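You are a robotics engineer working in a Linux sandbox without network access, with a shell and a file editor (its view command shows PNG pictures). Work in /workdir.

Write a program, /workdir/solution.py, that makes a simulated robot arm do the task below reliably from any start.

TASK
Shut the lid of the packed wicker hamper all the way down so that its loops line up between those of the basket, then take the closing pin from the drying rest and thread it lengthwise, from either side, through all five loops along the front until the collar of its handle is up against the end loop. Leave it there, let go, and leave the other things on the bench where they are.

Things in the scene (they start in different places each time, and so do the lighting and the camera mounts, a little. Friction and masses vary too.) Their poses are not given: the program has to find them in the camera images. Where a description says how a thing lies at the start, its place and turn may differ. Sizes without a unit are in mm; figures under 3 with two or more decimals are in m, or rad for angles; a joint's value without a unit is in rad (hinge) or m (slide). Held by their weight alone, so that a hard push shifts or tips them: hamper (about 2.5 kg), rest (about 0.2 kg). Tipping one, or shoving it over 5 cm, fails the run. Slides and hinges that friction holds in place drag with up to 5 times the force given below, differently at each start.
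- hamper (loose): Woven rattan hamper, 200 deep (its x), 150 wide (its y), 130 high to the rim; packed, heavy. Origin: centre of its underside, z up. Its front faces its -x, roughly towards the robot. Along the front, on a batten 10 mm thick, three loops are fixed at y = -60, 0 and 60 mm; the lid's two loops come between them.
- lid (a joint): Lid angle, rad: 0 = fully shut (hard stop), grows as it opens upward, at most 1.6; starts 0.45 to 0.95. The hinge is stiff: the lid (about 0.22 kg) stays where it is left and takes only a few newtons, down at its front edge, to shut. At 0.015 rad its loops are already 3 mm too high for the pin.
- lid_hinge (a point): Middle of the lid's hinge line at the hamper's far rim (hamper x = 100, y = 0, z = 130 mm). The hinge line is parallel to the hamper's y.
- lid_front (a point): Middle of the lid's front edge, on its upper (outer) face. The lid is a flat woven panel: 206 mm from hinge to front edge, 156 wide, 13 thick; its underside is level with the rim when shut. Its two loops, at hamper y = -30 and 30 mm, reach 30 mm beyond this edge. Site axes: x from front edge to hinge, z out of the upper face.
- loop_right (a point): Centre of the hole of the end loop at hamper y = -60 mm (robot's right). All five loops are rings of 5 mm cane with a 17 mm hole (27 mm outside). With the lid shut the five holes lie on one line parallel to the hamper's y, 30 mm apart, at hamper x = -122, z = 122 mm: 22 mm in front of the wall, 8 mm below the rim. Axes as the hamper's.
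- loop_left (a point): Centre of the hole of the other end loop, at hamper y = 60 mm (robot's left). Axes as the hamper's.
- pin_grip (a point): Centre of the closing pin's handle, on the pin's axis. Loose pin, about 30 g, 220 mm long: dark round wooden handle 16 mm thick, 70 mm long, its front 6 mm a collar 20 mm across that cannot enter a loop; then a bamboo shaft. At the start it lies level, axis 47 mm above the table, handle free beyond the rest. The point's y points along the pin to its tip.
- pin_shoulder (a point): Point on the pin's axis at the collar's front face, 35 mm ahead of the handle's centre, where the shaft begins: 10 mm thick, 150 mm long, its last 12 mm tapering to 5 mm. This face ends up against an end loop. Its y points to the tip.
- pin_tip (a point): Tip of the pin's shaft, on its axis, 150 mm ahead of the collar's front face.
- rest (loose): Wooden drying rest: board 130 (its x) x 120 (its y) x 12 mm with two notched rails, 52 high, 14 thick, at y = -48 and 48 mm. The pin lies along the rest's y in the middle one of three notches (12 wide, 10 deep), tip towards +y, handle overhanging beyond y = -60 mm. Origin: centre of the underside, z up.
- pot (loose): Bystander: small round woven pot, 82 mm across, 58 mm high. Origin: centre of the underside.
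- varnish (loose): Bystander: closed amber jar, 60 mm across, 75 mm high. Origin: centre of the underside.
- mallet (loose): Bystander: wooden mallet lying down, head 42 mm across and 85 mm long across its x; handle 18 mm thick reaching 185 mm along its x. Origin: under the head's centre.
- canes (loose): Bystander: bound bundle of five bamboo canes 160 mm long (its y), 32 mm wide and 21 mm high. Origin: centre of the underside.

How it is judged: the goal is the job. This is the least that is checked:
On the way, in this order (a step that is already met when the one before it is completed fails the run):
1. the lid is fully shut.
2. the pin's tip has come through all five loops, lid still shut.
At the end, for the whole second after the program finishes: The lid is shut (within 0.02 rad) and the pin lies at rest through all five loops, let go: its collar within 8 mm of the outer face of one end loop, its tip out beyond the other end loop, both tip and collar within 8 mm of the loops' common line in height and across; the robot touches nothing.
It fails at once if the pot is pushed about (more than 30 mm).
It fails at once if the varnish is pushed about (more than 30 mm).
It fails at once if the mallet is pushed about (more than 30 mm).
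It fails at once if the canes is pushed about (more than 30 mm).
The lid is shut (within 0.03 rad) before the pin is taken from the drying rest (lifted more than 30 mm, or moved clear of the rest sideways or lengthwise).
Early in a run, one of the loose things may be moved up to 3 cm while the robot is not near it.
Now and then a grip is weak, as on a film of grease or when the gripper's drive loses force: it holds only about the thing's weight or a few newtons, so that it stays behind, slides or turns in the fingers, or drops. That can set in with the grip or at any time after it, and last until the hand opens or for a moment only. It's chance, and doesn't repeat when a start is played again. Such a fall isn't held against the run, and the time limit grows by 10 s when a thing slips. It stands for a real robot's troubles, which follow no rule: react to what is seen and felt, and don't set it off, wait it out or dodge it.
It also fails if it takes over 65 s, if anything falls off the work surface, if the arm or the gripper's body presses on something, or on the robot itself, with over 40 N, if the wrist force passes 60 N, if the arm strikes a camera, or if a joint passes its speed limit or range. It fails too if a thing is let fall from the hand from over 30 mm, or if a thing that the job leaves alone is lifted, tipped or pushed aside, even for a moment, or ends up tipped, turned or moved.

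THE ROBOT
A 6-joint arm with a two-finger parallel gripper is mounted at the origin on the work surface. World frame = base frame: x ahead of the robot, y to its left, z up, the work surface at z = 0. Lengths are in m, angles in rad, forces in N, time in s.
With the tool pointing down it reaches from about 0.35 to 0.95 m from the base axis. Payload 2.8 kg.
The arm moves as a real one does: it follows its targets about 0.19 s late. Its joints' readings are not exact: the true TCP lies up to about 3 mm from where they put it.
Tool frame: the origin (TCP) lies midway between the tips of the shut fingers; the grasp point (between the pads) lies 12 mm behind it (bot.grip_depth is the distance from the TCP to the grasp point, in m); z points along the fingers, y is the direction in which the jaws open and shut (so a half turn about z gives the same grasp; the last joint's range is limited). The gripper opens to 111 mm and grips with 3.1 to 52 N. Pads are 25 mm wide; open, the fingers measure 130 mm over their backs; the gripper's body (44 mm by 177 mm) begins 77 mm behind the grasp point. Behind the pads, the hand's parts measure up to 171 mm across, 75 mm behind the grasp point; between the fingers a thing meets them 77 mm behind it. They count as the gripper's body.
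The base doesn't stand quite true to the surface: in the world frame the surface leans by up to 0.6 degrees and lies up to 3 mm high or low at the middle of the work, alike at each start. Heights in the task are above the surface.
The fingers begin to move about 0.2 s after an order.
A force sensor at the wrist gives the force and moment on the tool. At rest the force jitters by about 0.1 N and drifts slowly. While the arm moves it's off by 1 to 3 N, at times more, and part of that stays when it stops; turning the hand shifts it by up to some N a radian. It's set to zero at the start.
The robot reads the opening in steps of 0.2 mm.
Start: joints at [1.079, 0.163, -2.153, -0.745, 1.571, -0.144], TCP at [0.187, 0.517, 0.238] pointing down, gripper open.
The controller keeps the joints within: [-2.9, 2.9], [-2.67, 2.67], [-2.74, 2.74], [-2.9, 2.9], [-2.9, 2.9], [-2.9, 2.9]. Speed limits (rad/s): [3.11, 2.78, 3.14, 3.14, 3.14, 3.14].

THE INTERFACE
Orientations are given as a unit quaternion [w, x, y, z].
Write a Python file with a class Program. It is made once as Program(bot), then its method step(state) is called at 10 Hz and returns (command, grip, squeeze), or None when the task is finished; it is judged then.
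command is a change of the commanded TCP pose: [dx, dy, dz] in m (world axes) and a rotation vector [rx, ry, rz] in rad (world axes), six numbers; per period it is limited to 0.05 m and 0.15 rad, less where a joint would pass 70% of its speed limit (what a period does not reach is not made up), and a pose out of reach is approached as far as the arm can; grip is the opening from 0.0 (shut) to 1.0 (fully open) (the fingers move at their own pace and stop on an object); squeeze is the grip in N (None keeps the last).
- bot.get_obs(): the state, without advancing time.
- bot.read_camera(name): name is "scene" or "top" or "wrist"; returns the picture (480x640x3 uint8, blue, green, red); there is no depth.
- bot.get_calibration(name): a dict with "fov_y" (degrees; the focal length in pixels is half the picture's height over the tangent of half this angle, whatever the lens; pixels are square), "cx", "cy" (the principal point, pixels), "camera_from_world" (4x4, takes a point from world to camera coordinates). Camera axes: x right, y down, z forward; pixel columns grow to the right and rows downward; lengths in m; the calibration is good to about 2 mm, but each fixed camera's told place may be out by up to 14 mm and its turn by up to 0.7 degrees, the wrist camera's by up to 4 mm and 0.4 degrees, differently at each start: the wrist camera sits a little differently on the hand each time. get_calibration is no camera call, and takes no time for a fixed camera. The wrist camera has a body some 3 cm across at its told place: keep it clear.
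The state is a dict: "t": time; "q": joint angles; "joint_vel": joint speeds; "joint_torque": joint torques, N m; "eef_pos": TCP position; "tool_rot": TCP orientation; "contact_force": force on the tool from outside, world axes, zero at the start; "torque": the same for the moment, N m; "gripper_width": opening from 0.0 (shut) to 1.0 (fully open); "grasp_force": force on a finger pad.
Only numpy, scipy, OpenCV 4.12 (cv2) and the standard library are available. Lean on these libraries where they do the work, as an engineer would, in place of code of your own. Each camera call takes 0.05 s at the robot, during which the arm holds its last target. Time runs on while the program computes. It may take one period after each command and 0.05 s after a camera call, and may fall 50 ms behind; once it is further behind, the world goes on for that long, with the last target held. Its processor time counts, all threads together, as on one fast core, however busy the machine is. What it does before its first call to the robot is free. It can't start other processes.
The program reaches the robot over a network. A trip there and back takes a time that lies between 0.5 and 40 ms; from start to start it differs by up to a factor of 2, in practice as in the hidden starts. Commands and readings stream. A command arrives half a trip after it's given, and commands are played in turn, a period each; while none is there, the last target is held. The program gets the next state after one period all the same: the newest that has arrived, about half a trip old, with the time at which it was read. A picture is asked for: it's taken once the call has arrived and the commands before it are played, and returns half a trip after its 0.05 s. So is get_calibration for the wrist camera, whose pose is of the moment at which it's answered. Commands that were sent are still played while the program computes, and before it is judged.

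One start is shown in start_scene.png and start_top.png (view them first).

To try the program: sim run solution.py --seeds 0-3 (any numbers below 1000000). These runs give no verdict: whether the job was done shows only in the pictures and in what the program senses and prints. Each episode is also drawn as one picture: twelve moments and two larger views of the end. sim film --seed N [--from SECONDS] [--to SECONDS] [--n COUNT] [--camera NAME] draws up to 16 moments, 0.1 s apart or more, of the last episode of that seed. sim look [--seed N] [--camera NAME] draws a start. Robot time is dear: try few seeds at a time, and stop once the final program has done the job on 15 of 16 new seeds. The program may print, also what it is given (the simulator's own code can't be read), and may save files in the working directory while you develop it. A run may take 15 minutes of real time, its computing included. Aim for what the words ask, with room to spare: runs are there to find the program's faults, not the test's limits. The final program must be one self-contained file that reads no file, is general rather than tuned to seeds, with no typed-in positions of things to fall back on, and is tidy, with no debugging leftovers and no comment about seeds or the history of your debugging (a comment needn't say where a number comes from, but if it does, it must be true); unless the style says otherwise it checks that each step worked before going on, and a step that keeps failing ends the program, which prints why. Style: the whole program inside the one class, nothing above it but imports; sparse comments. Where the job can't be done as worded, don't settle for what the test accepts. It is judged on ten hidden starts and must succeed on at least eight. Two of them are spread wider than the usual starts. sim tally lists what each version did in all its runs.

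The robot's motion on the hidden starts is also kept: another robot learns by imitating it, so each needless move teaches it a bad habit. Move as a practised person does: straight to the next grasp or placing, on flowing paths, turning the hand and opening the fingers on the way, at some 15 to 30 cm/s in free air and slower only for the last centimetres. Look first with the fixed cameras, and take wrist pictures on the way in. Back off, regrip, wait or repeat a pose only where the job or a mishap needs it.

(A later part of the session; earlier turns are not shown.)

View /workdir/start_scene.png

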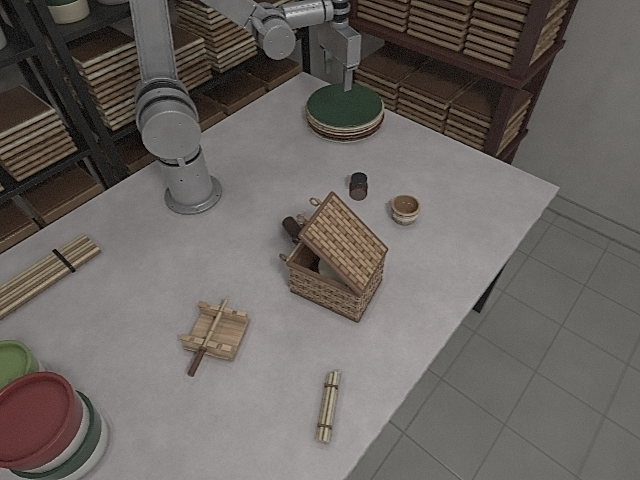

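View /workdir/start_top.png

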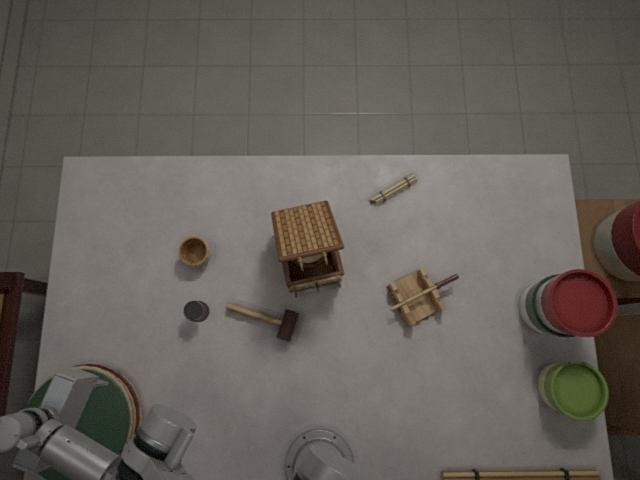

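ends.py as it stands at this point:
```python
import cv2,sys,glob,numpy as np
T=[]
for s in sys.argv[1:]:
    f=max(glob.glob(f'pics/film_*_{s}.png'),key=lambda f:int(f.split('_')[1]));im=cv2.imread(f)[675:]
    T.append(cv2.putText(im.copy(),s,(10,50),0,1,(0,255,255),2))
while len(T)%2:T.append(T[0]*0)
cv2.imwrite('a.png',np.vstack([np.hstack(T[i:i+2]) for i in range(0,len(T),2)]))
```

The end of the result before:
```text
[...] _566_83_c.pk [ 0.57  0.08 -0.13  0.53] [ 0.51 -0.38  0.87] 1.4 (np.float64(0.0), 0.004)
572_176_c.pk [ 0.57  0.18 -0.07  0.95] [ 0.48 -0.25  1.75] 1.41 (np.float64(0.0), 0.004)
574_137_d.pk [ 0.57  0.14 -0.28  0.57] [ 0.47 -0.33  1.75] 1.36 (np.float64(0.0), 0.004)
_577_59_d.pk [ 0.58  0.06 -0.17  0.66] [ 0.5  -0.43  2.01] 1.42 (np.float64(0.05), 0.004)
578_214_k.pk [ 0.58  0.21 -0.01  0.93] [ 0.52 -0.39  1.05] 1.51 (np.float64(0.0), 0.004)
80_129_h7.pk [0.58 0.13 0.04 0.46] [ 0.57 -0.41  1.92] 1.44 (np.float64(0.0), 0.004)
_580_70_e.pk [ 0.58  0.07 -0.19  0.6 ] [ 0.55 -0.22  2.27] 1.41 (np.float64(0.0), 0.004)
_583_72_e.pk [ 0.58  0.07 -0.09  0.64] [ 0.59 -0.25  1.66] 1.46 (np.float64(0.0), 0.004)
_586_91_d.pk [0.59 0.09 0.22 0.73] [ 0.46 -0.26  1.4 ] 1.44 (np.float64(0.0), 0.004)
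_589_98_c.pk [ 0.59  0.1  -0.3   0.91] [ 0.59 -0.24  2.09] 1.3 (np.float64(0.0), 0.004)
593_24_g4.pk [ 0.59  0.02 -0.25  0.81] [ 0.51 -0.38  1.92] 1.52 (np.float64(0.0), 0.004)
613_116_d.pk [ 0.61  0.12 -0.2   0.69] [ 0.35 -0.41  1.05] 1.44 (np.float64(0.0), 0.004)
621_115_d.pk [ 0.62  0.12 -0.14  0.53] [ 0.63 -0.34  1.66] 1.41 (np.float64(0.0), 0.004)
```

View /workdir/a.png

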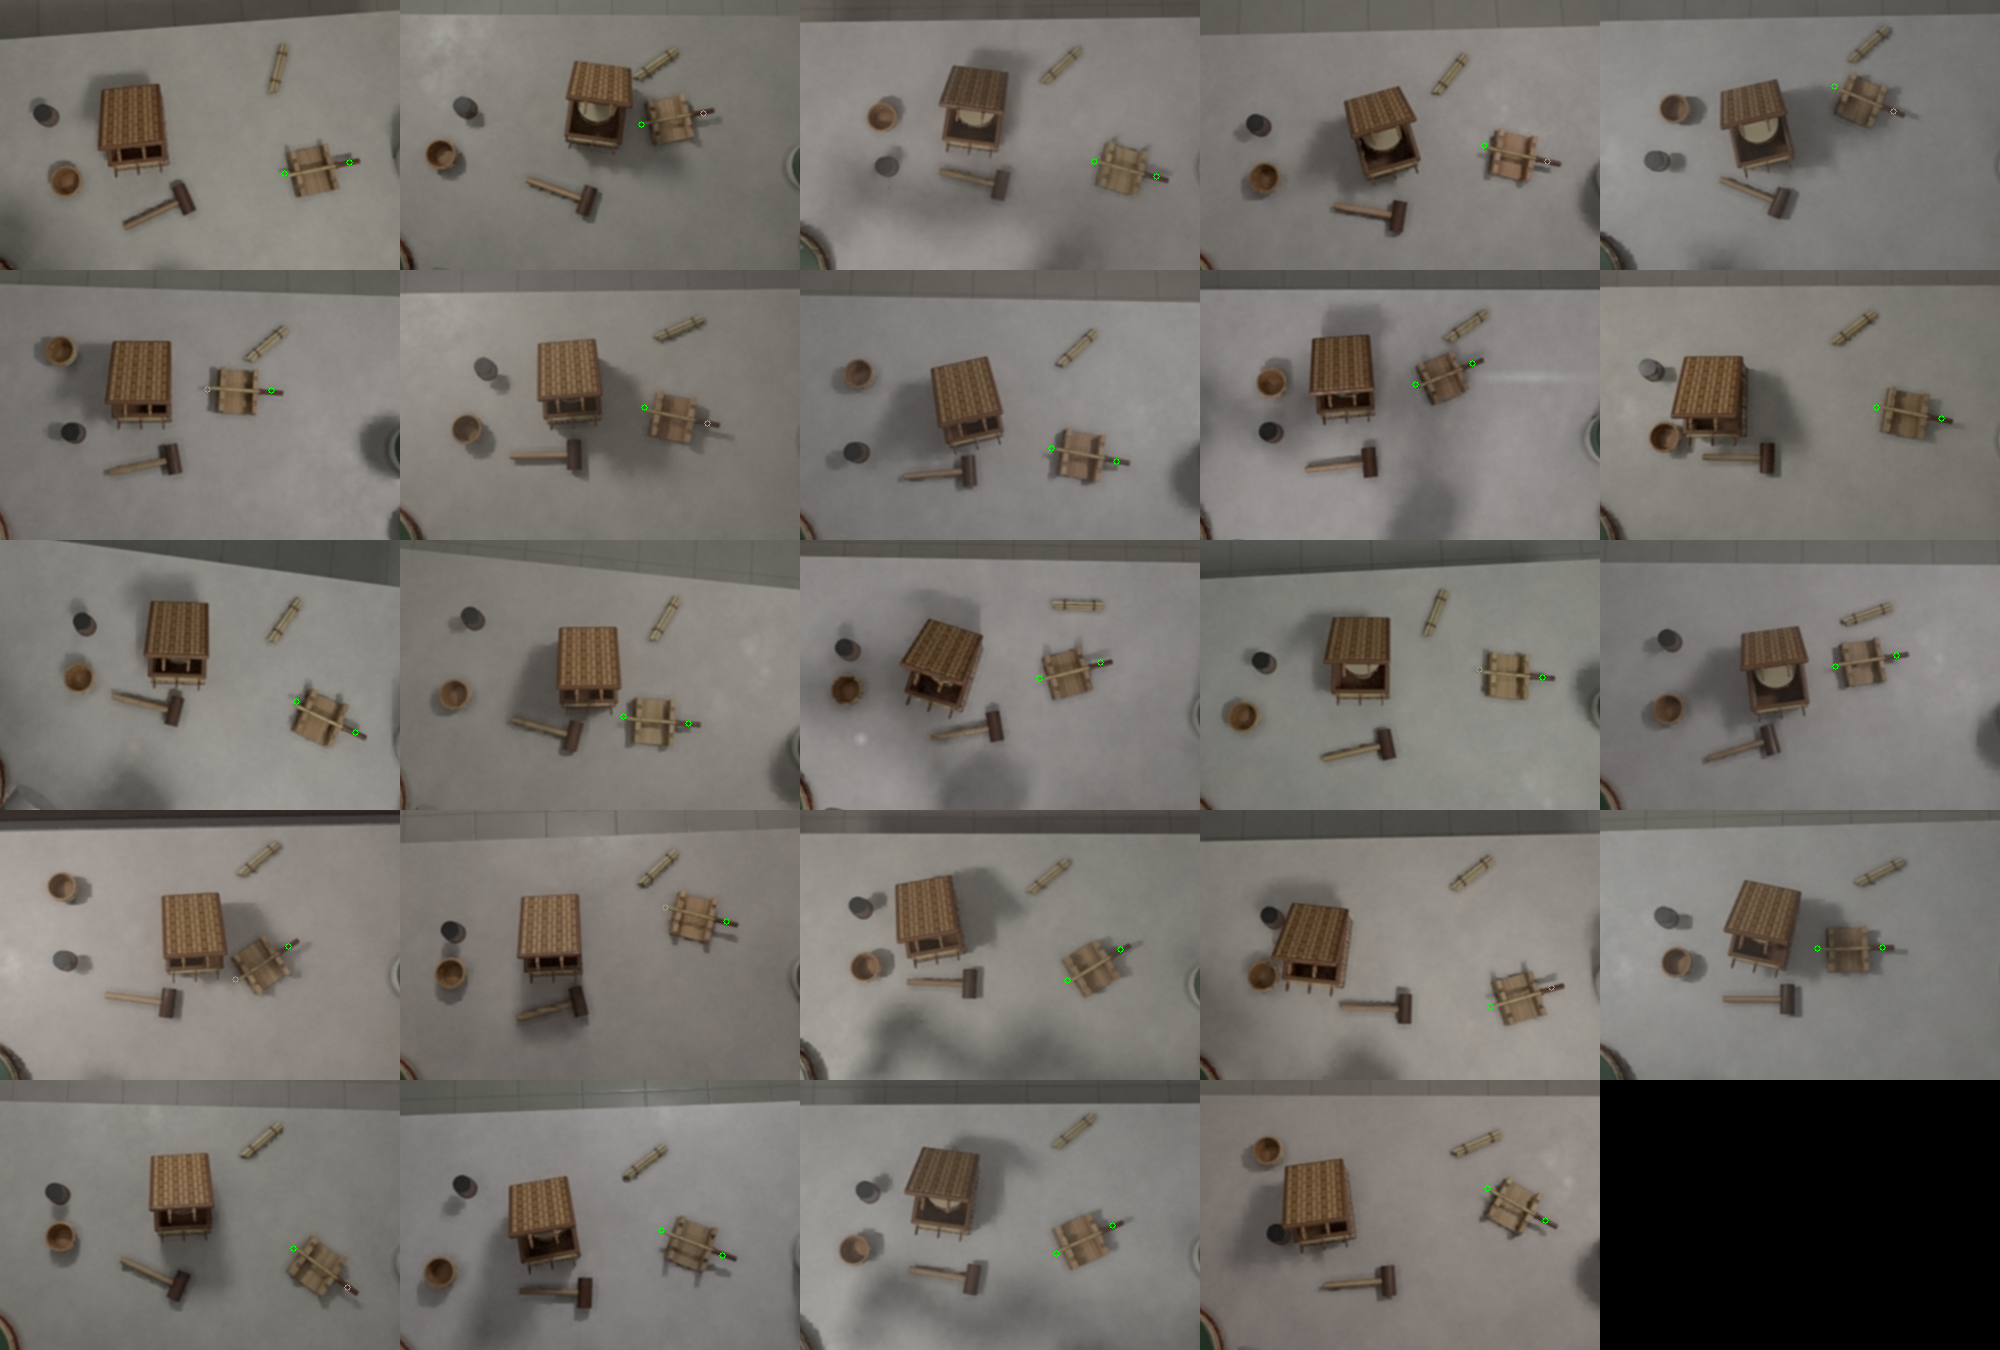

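```bash
cd /workdir && python3 -m pyflakes solution.py; awk 'length>120' solution.py; sim run solution.py --seeds 208,220-224 | grep -v drawn; python3 ends.py 208 220 221 222 223 224
```

View /workdir/a.png

```text
seed 208: ran (18.3 s, 0.07 s of it while the program computed)
  peaks (forces smoothed over 0.04 s; joint_speed as a share of its limit): {'wrist_N': 24.92, 'joint_speed': 0.21}
  printed:
    Done at 17.0 s
seed 220: ran (16.84 s, 0.08 s of it while the program computed)
  peaks (forces smoothed over 0.04 s; joint_speed as a share of its limit): {'wrist_N': 19.77, 'joint_speed': 0.26}
  printed:
    Done at 15.5 s
seed 221: ran (17.43 s, 0.08 s of it while the program computed)
  peaks (forces smoothed over 0.04 s; joint_speed as a share of its limit): {'wrist_N': 29.44, 'joint_speed': 0.26}
  printed:
    Done at 16.1 s
seed 222: ran (17.93 s, 0.09 s of it while the program computed)
  peaks (forces smoothed over 0.04 s; joint_speed as a share of its limit): {'wrist_N': 21.5, 'joint_speed': 0.25}
  printed:
    Done at 16.6 s
seed 223: ran (17.07 s, 0.06 s of it while the program computed)
  peaks (forces smoothed over 0.04 s; joint_speed as a share of its limit): {'wrist_N': 24.54, 'joint_speed': 0.25}
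  printed:
    Done at 15.8 s
seed 224: ran (24.27 s, 0.21 s of it while the program computed)
  peaks (forces smoothed over 0.04 s; joint_speed as a share of its limit): {'wrist_N': 28.36, 'joint_speed': 0.23}
  printed:
    At 10.7 s the pin left the fingers; looking for it
    Done at 23.0 s
6 run
```

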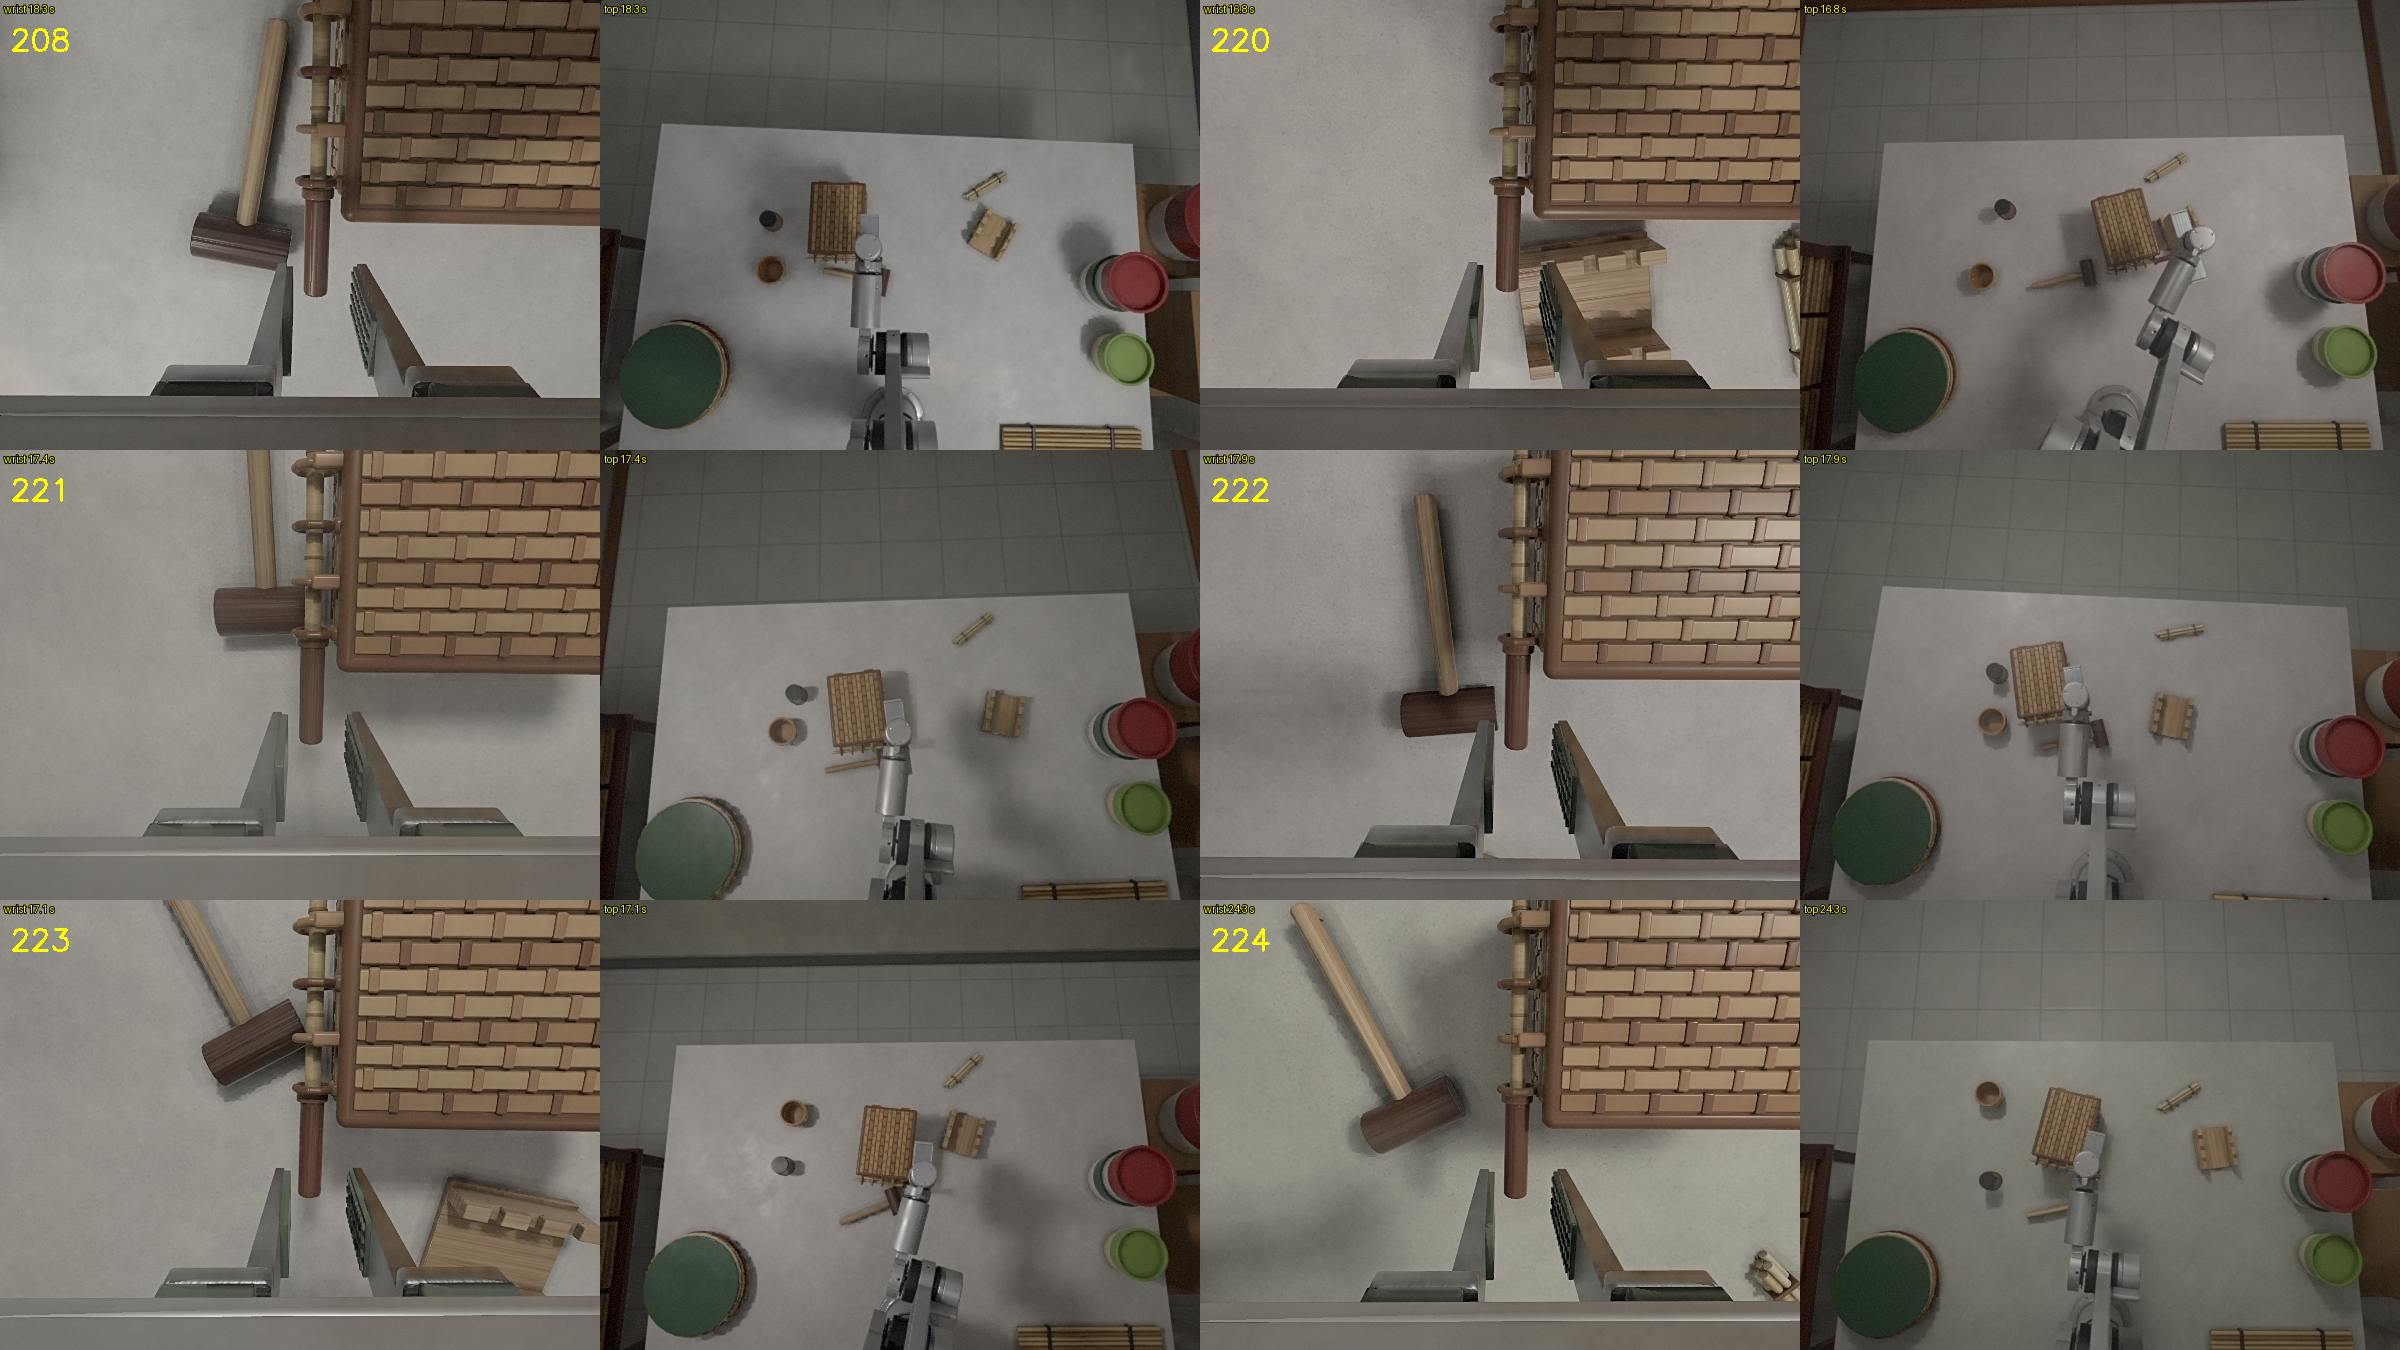

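```bash
cd /workdir && sim run solution.py --seeds 225-230 | grep -v drawn; python3 ends.py 225 226 227 228 229 230
```

View /workdir/a.png

```text
seed 225: ran (17.0 s, 0.1 s of it while the program computed)
  peaks (forces smoothed over 0.04 s; joint_speed as a share of its limit): {'wrist_N': 26.12, 'joint_speed': 0.2}
  printed:
    Done at 15.7 s
seed 226: ran (16.46 s, 0.12 s of it while the program computed)
  peaks (forces smoothed over 0.04 s; joint_speed as a share of its limit): {'wrist_N': 27.12, 'joint_speed': 0.26}
  printed:
    Done at 15.2 s
seed 227: ran (17.13 s, 0.09 s of it while the program computed)
  peaks (forces smoothed over 0.04 s; joint_speed as a share of its limit): {'wrist_N': 20.7, 'joint_speed': 0.24}
  printed:
    Done at 15.8 s
seed 228: ran (18.64 s, 0.06 s of it while the program computed)
  peaks (forces smoothed over 0.04 s; joint_speed as a share of its limit): {'wrist_N': 28.6, 'joint_speed': 0.24}
  printed:
    Done at 17.3 s
seed 229: ran (18.75 s, 0.08 s of it while the program computed)
  peaks (forces smoothed over 0.04 s; joint_speed as a share of its limit): {'wrist_N': 24.03, 'joint_speed': 0.25}
  printed:
    Done at 17.4 s
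seed 230: ran (17.48 s, 0.07 s of it while the program computed)
  peaks (forces smoothed over 0.04 s; joint_speed as a share of its limit): {'wrist_N': 19.38, 'joint_speed': 0.28}
  printed:
    Done at 16.2 s
6 run
```

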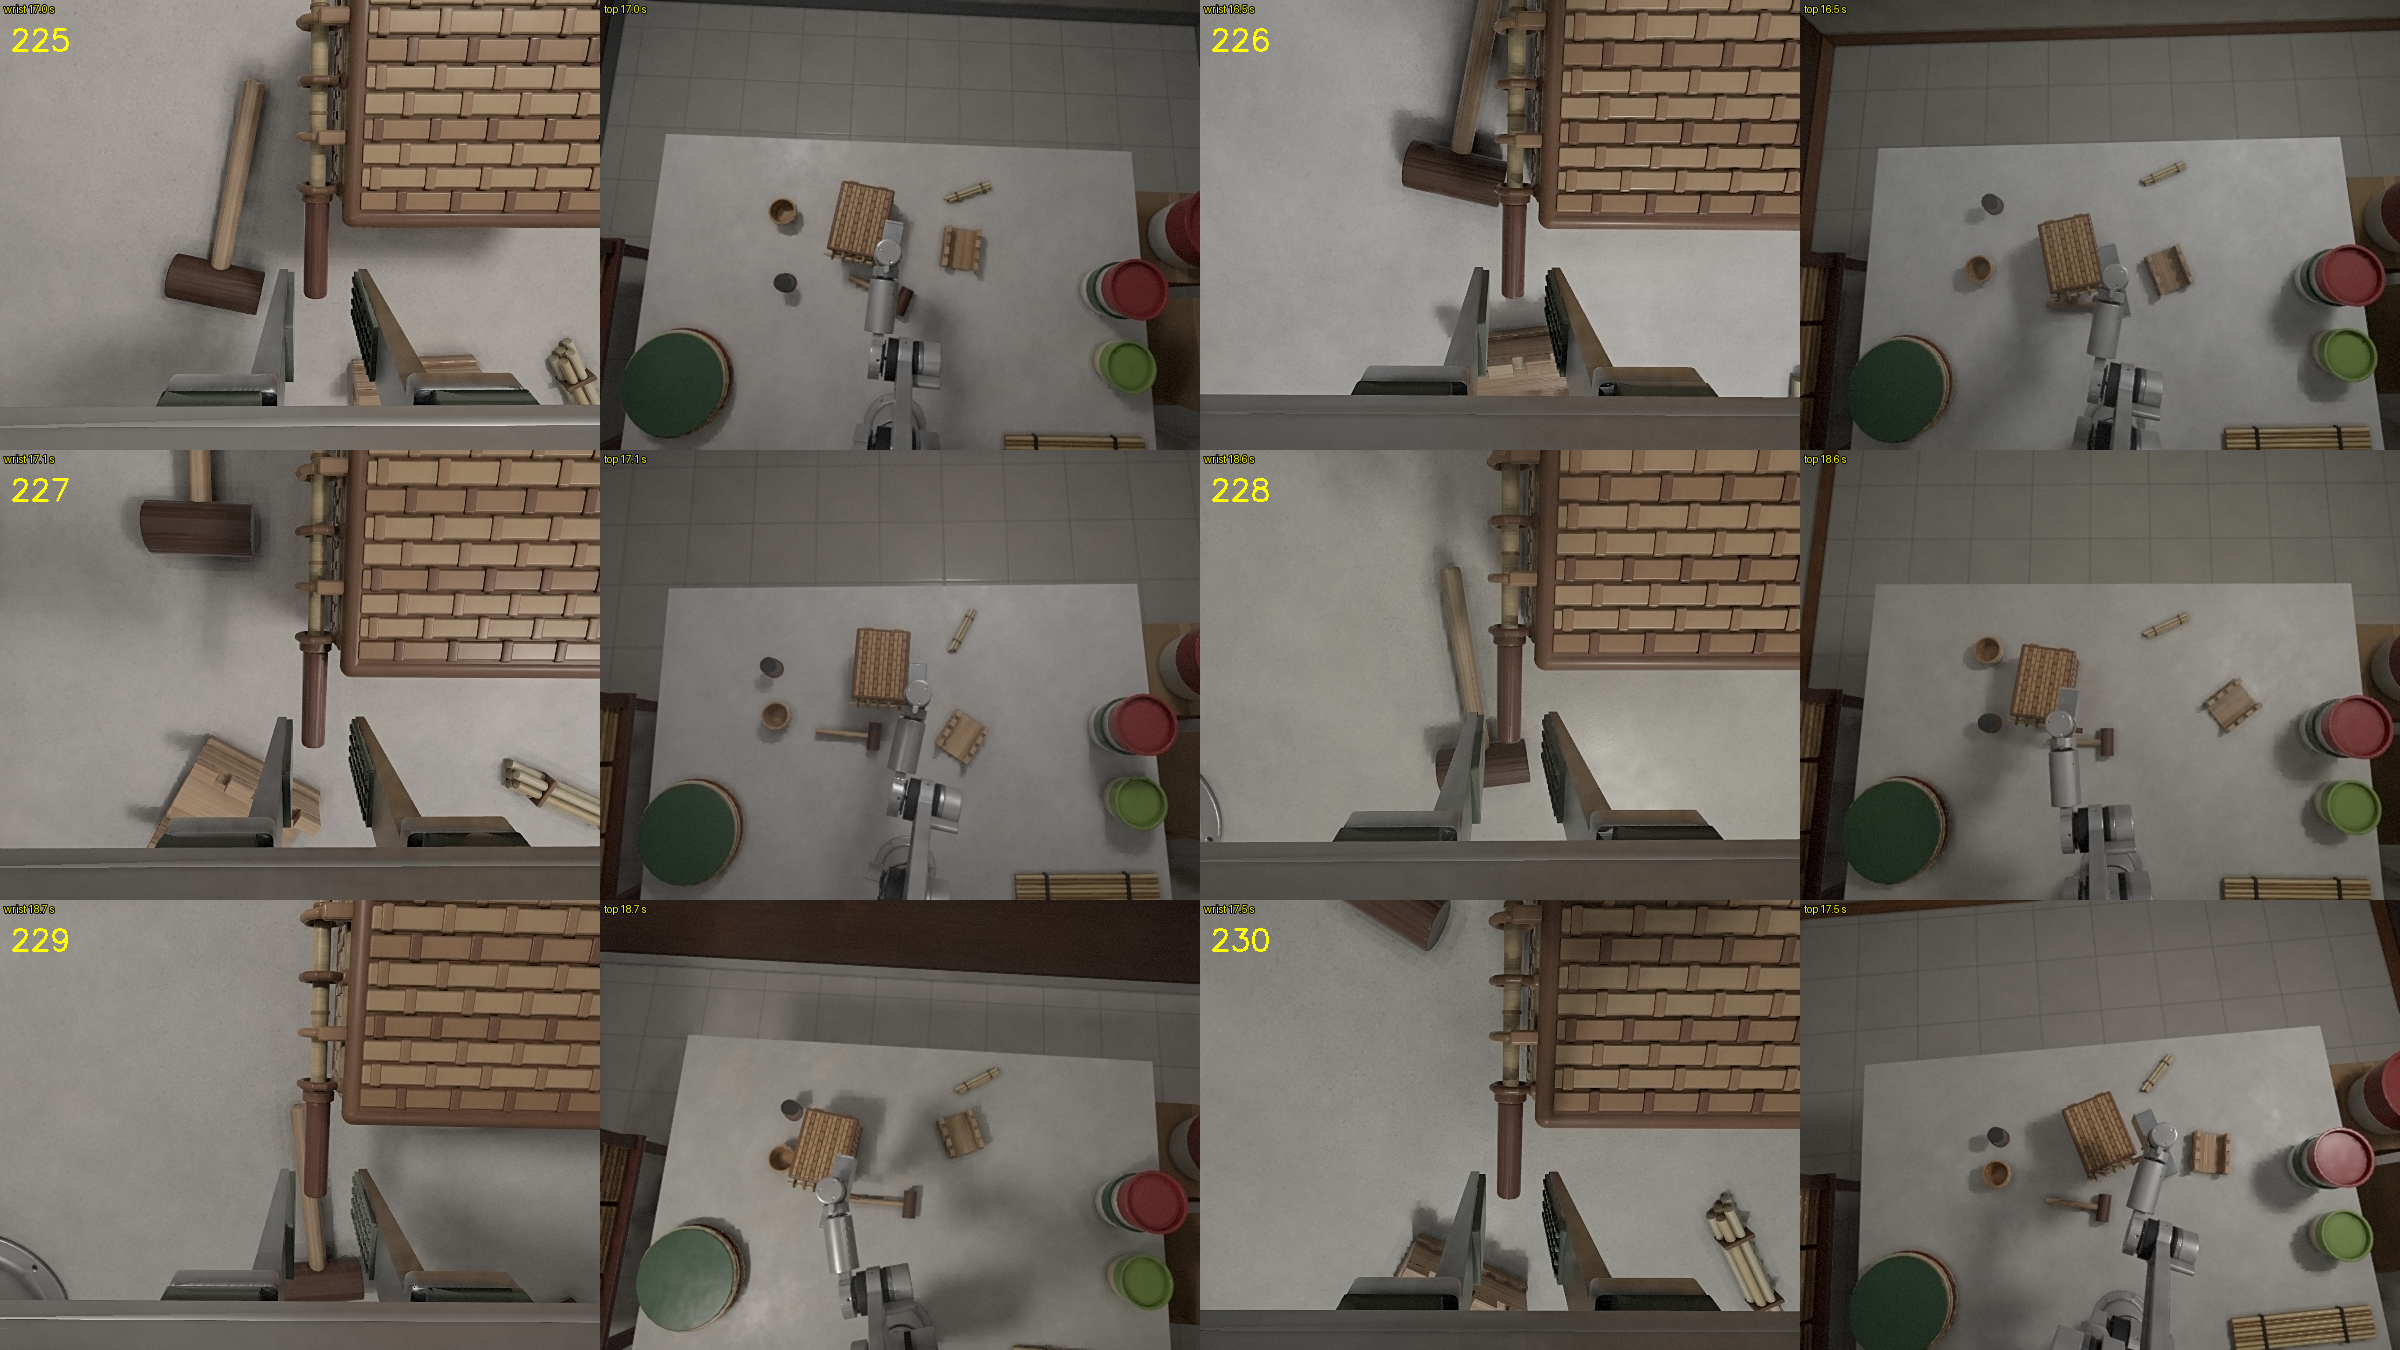

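```bash
cd /workdir && sim run solution.py --seeds 231-235 | grep -v drawn; python3 ends.py 231 232 233 234 235; sim tally | tail -12
```

View /workdir/a.png

```text
seed 231: ran (17.15 s, 0.07 s of it while the program computed)
  peaks (forces smoothed over 0.04 s; joint_speed as a share of its limit): {'wrist_N': 22.07, 'joint_speed': 0.25}
  printed:
    Done at 15.8 s
seed 232: ran (16.27 s, 0.06 s of it while the program computed)
  peaks (forces smoothed over 0.04 s; joint_speed as a share of its limit): {'wrist_N': 25.63, 'joint_speed': 0.22}
  printed:
    Done at 15.0 s
seed 233: ran (19.62 s, 0.07 s of it while the program computed)
  peaks (forces smoothed over 0.04 s; joint_speed as a share of its limit): {'wrist_N': 24.26, 'joint_speed': 0.25}
  printed:
    The lid is still open by 0.014 rad
    Done at 18.3 s
seed 234: ran (15.68 s, 0.08 s of it while the program computed)
  peaks (forces smoothed over 0.04 s; joint_speed as a share of its limit): {'wrist_N': 27.09, 'joint_speed': 0.24}
  printed:
    Done at 14.4 s
seed 235: ran (18.34 s, 0.07 s of it while the program computed)
  peaks (forces smoothed over 0.04 s; joint_speed as a share of its limit): {'wrist_N': 23.33, 'joint_speed': 0.25}
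  printed:
    Done at 17.0 s
5 run
version 13, dev.py: 1 runs, on seeds 8; peak wrist force 24 N, highest fall 0 mm, largest shift of a thing to be left alone 0 mm
version 14, dev.py: 1 runs, on seeds 4; peak wrist force 23 N, highest fall 1 mm, largest shift of a thing to be left alone 0 mm
version 15, dev.py: 1 runs, on seeds 14; peak wrist force 27 N, highest fall 50 mm, largest shift of a thing to be left alone 3 mm
version 16, dev.py: 1 runs, on seeds 8; peak wrist force 21 N, highest fall 0 mm, largest shift of a thing to be left alone 0 mm
version 17, dev.py: 1 runs, on seeds 4; peak wrist force 22 N, highest fall 7 mm, largest shift of a thing to be left alone 0 mm
version 18, dev.py: 1 runs, on seeds 4; peak wrist force 23 N, highest fall 3 mm, largest shift of a thing to be left alone 0 mm
version 19, dev.py: 1 runs, on seeds 3; peak wrist force 67 N, highest fall 29 mm, largest shift of a thing to be left alone 3 mm
version 20, dev.py: 1 runs, on seeds 3; peak wrist force 23 N, highest fall 0 mm, largest shift of a thing to be left alone 0 mm
version 21, dev.py: 1 runs, on seeds 3; peak wrist force 23 N, highest fall 0 mm, largest shift of a thing to be left alone 1 mm
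version 22, solution.py: 10 runs, on seeds 200-209; peak wrist force 30 N, highest fall 1 mm, largest shift of a thing to be left alone 1 mm
version 23, dev.py: 1 runs, on seeds 208; peak wrist force 18 N, highest fall 0 mm, largest shift of a thing to be left alone 0 mm
version 24, solution.py as it stands: 17 runs, on seeds 208,220-235; peak wrist force 29 N, highest fall 2 mm, largest shift of a thing to be left alone 0 mm
```

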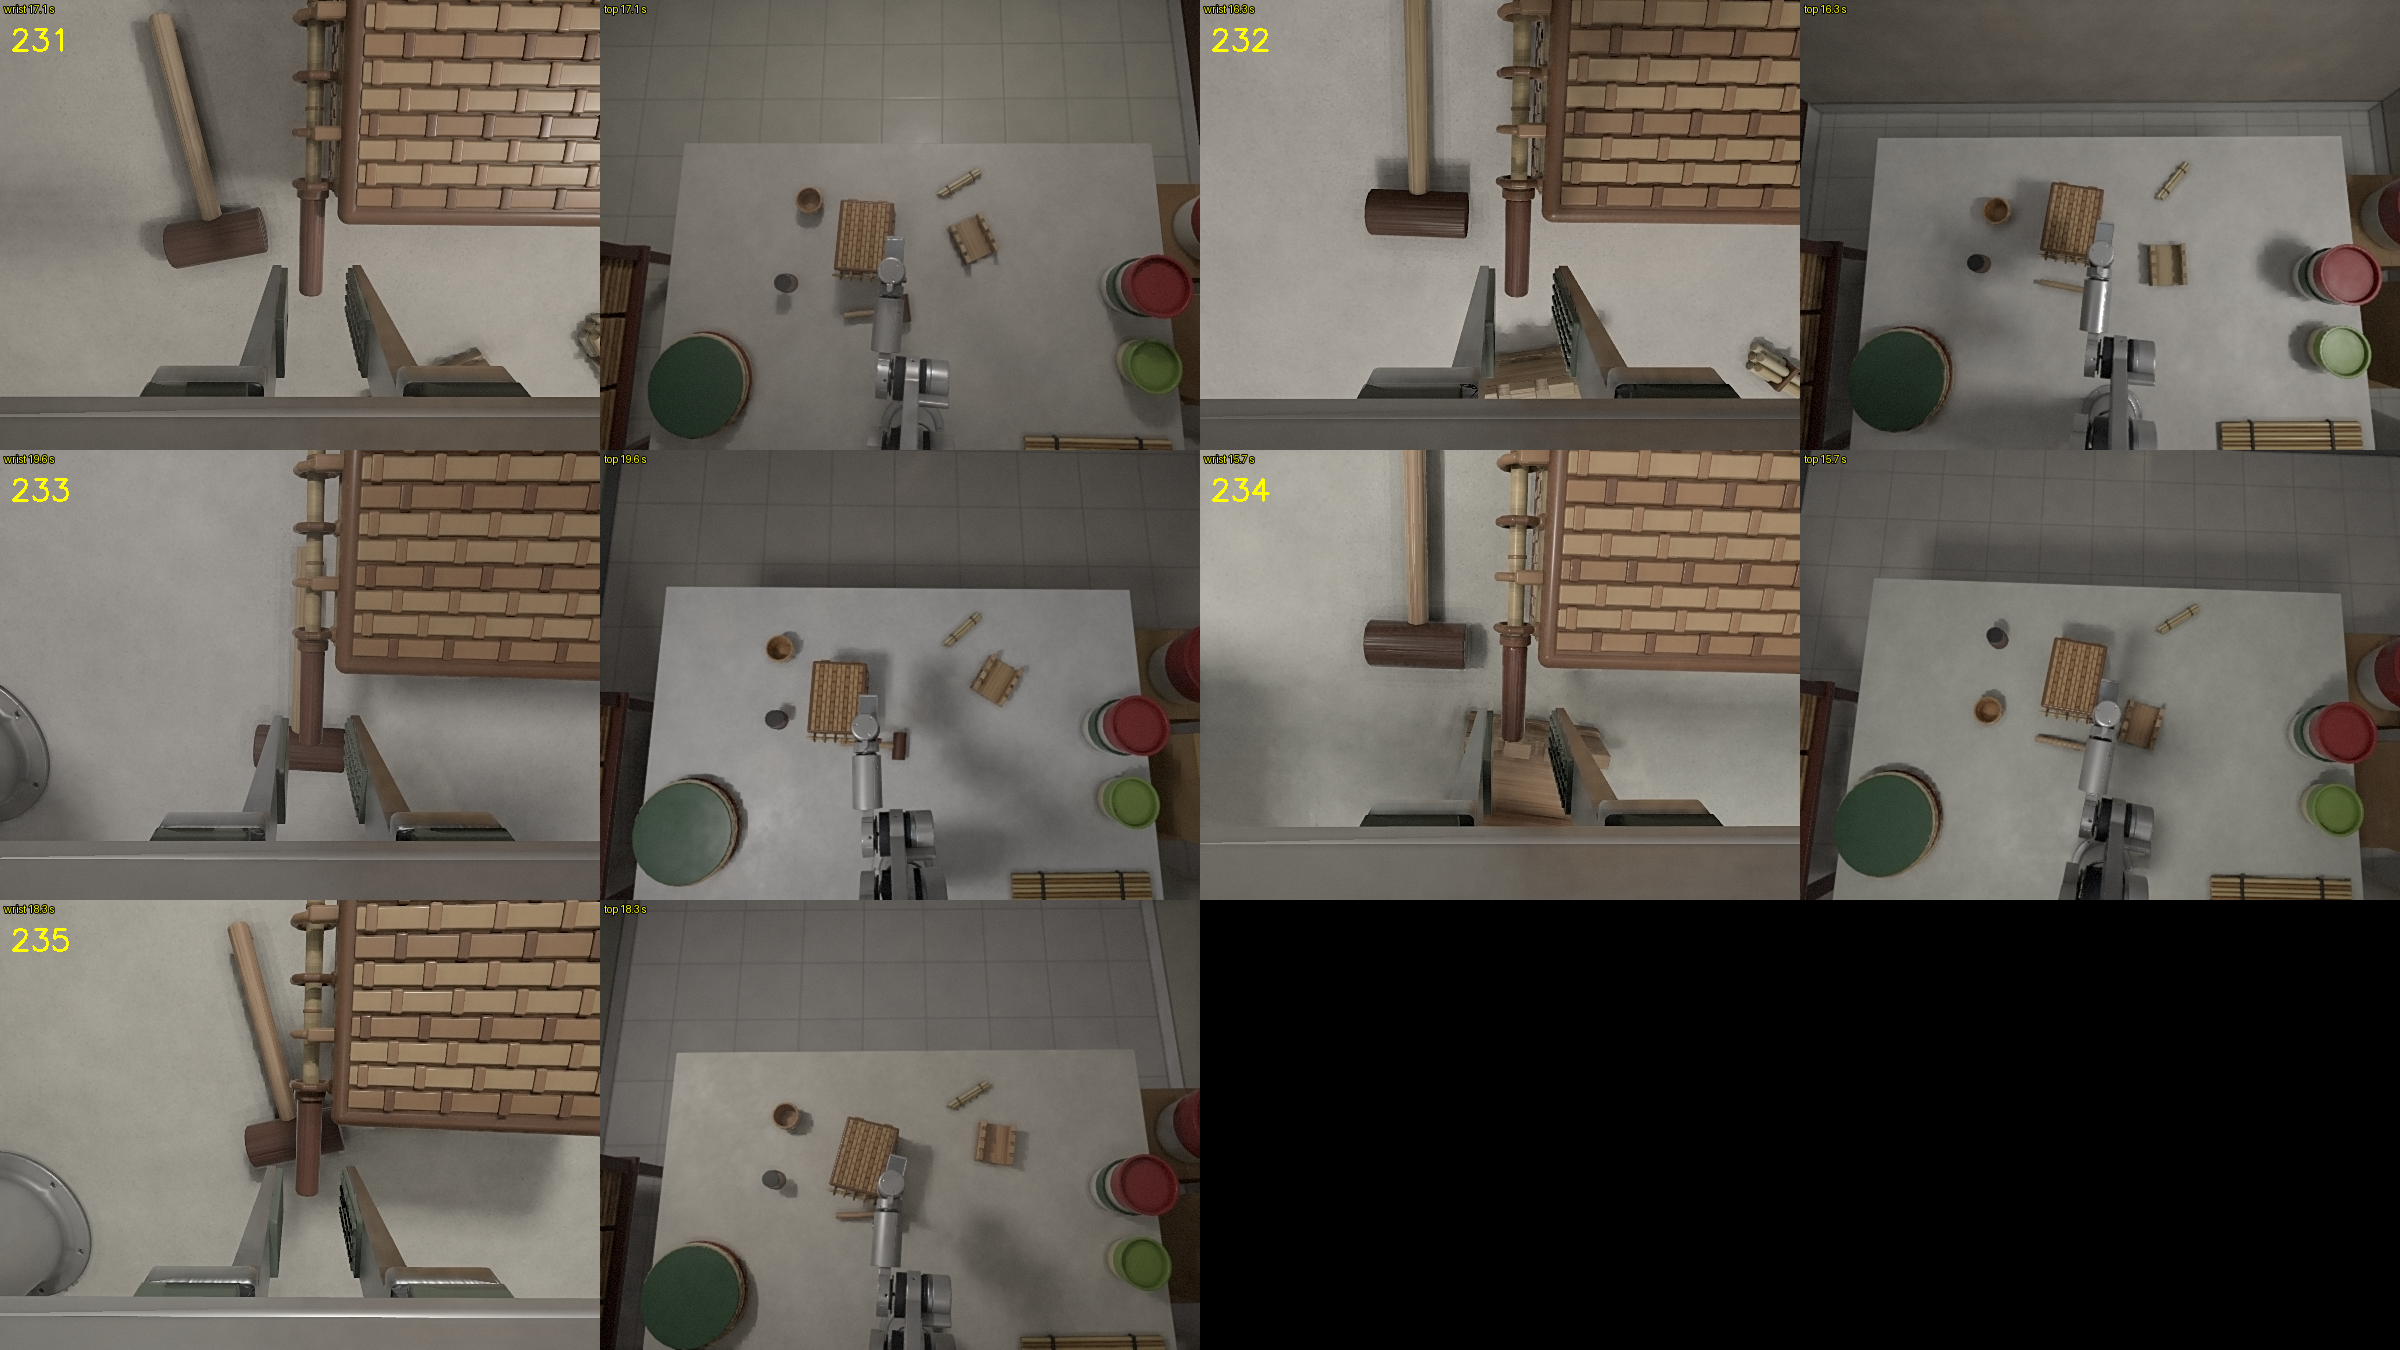

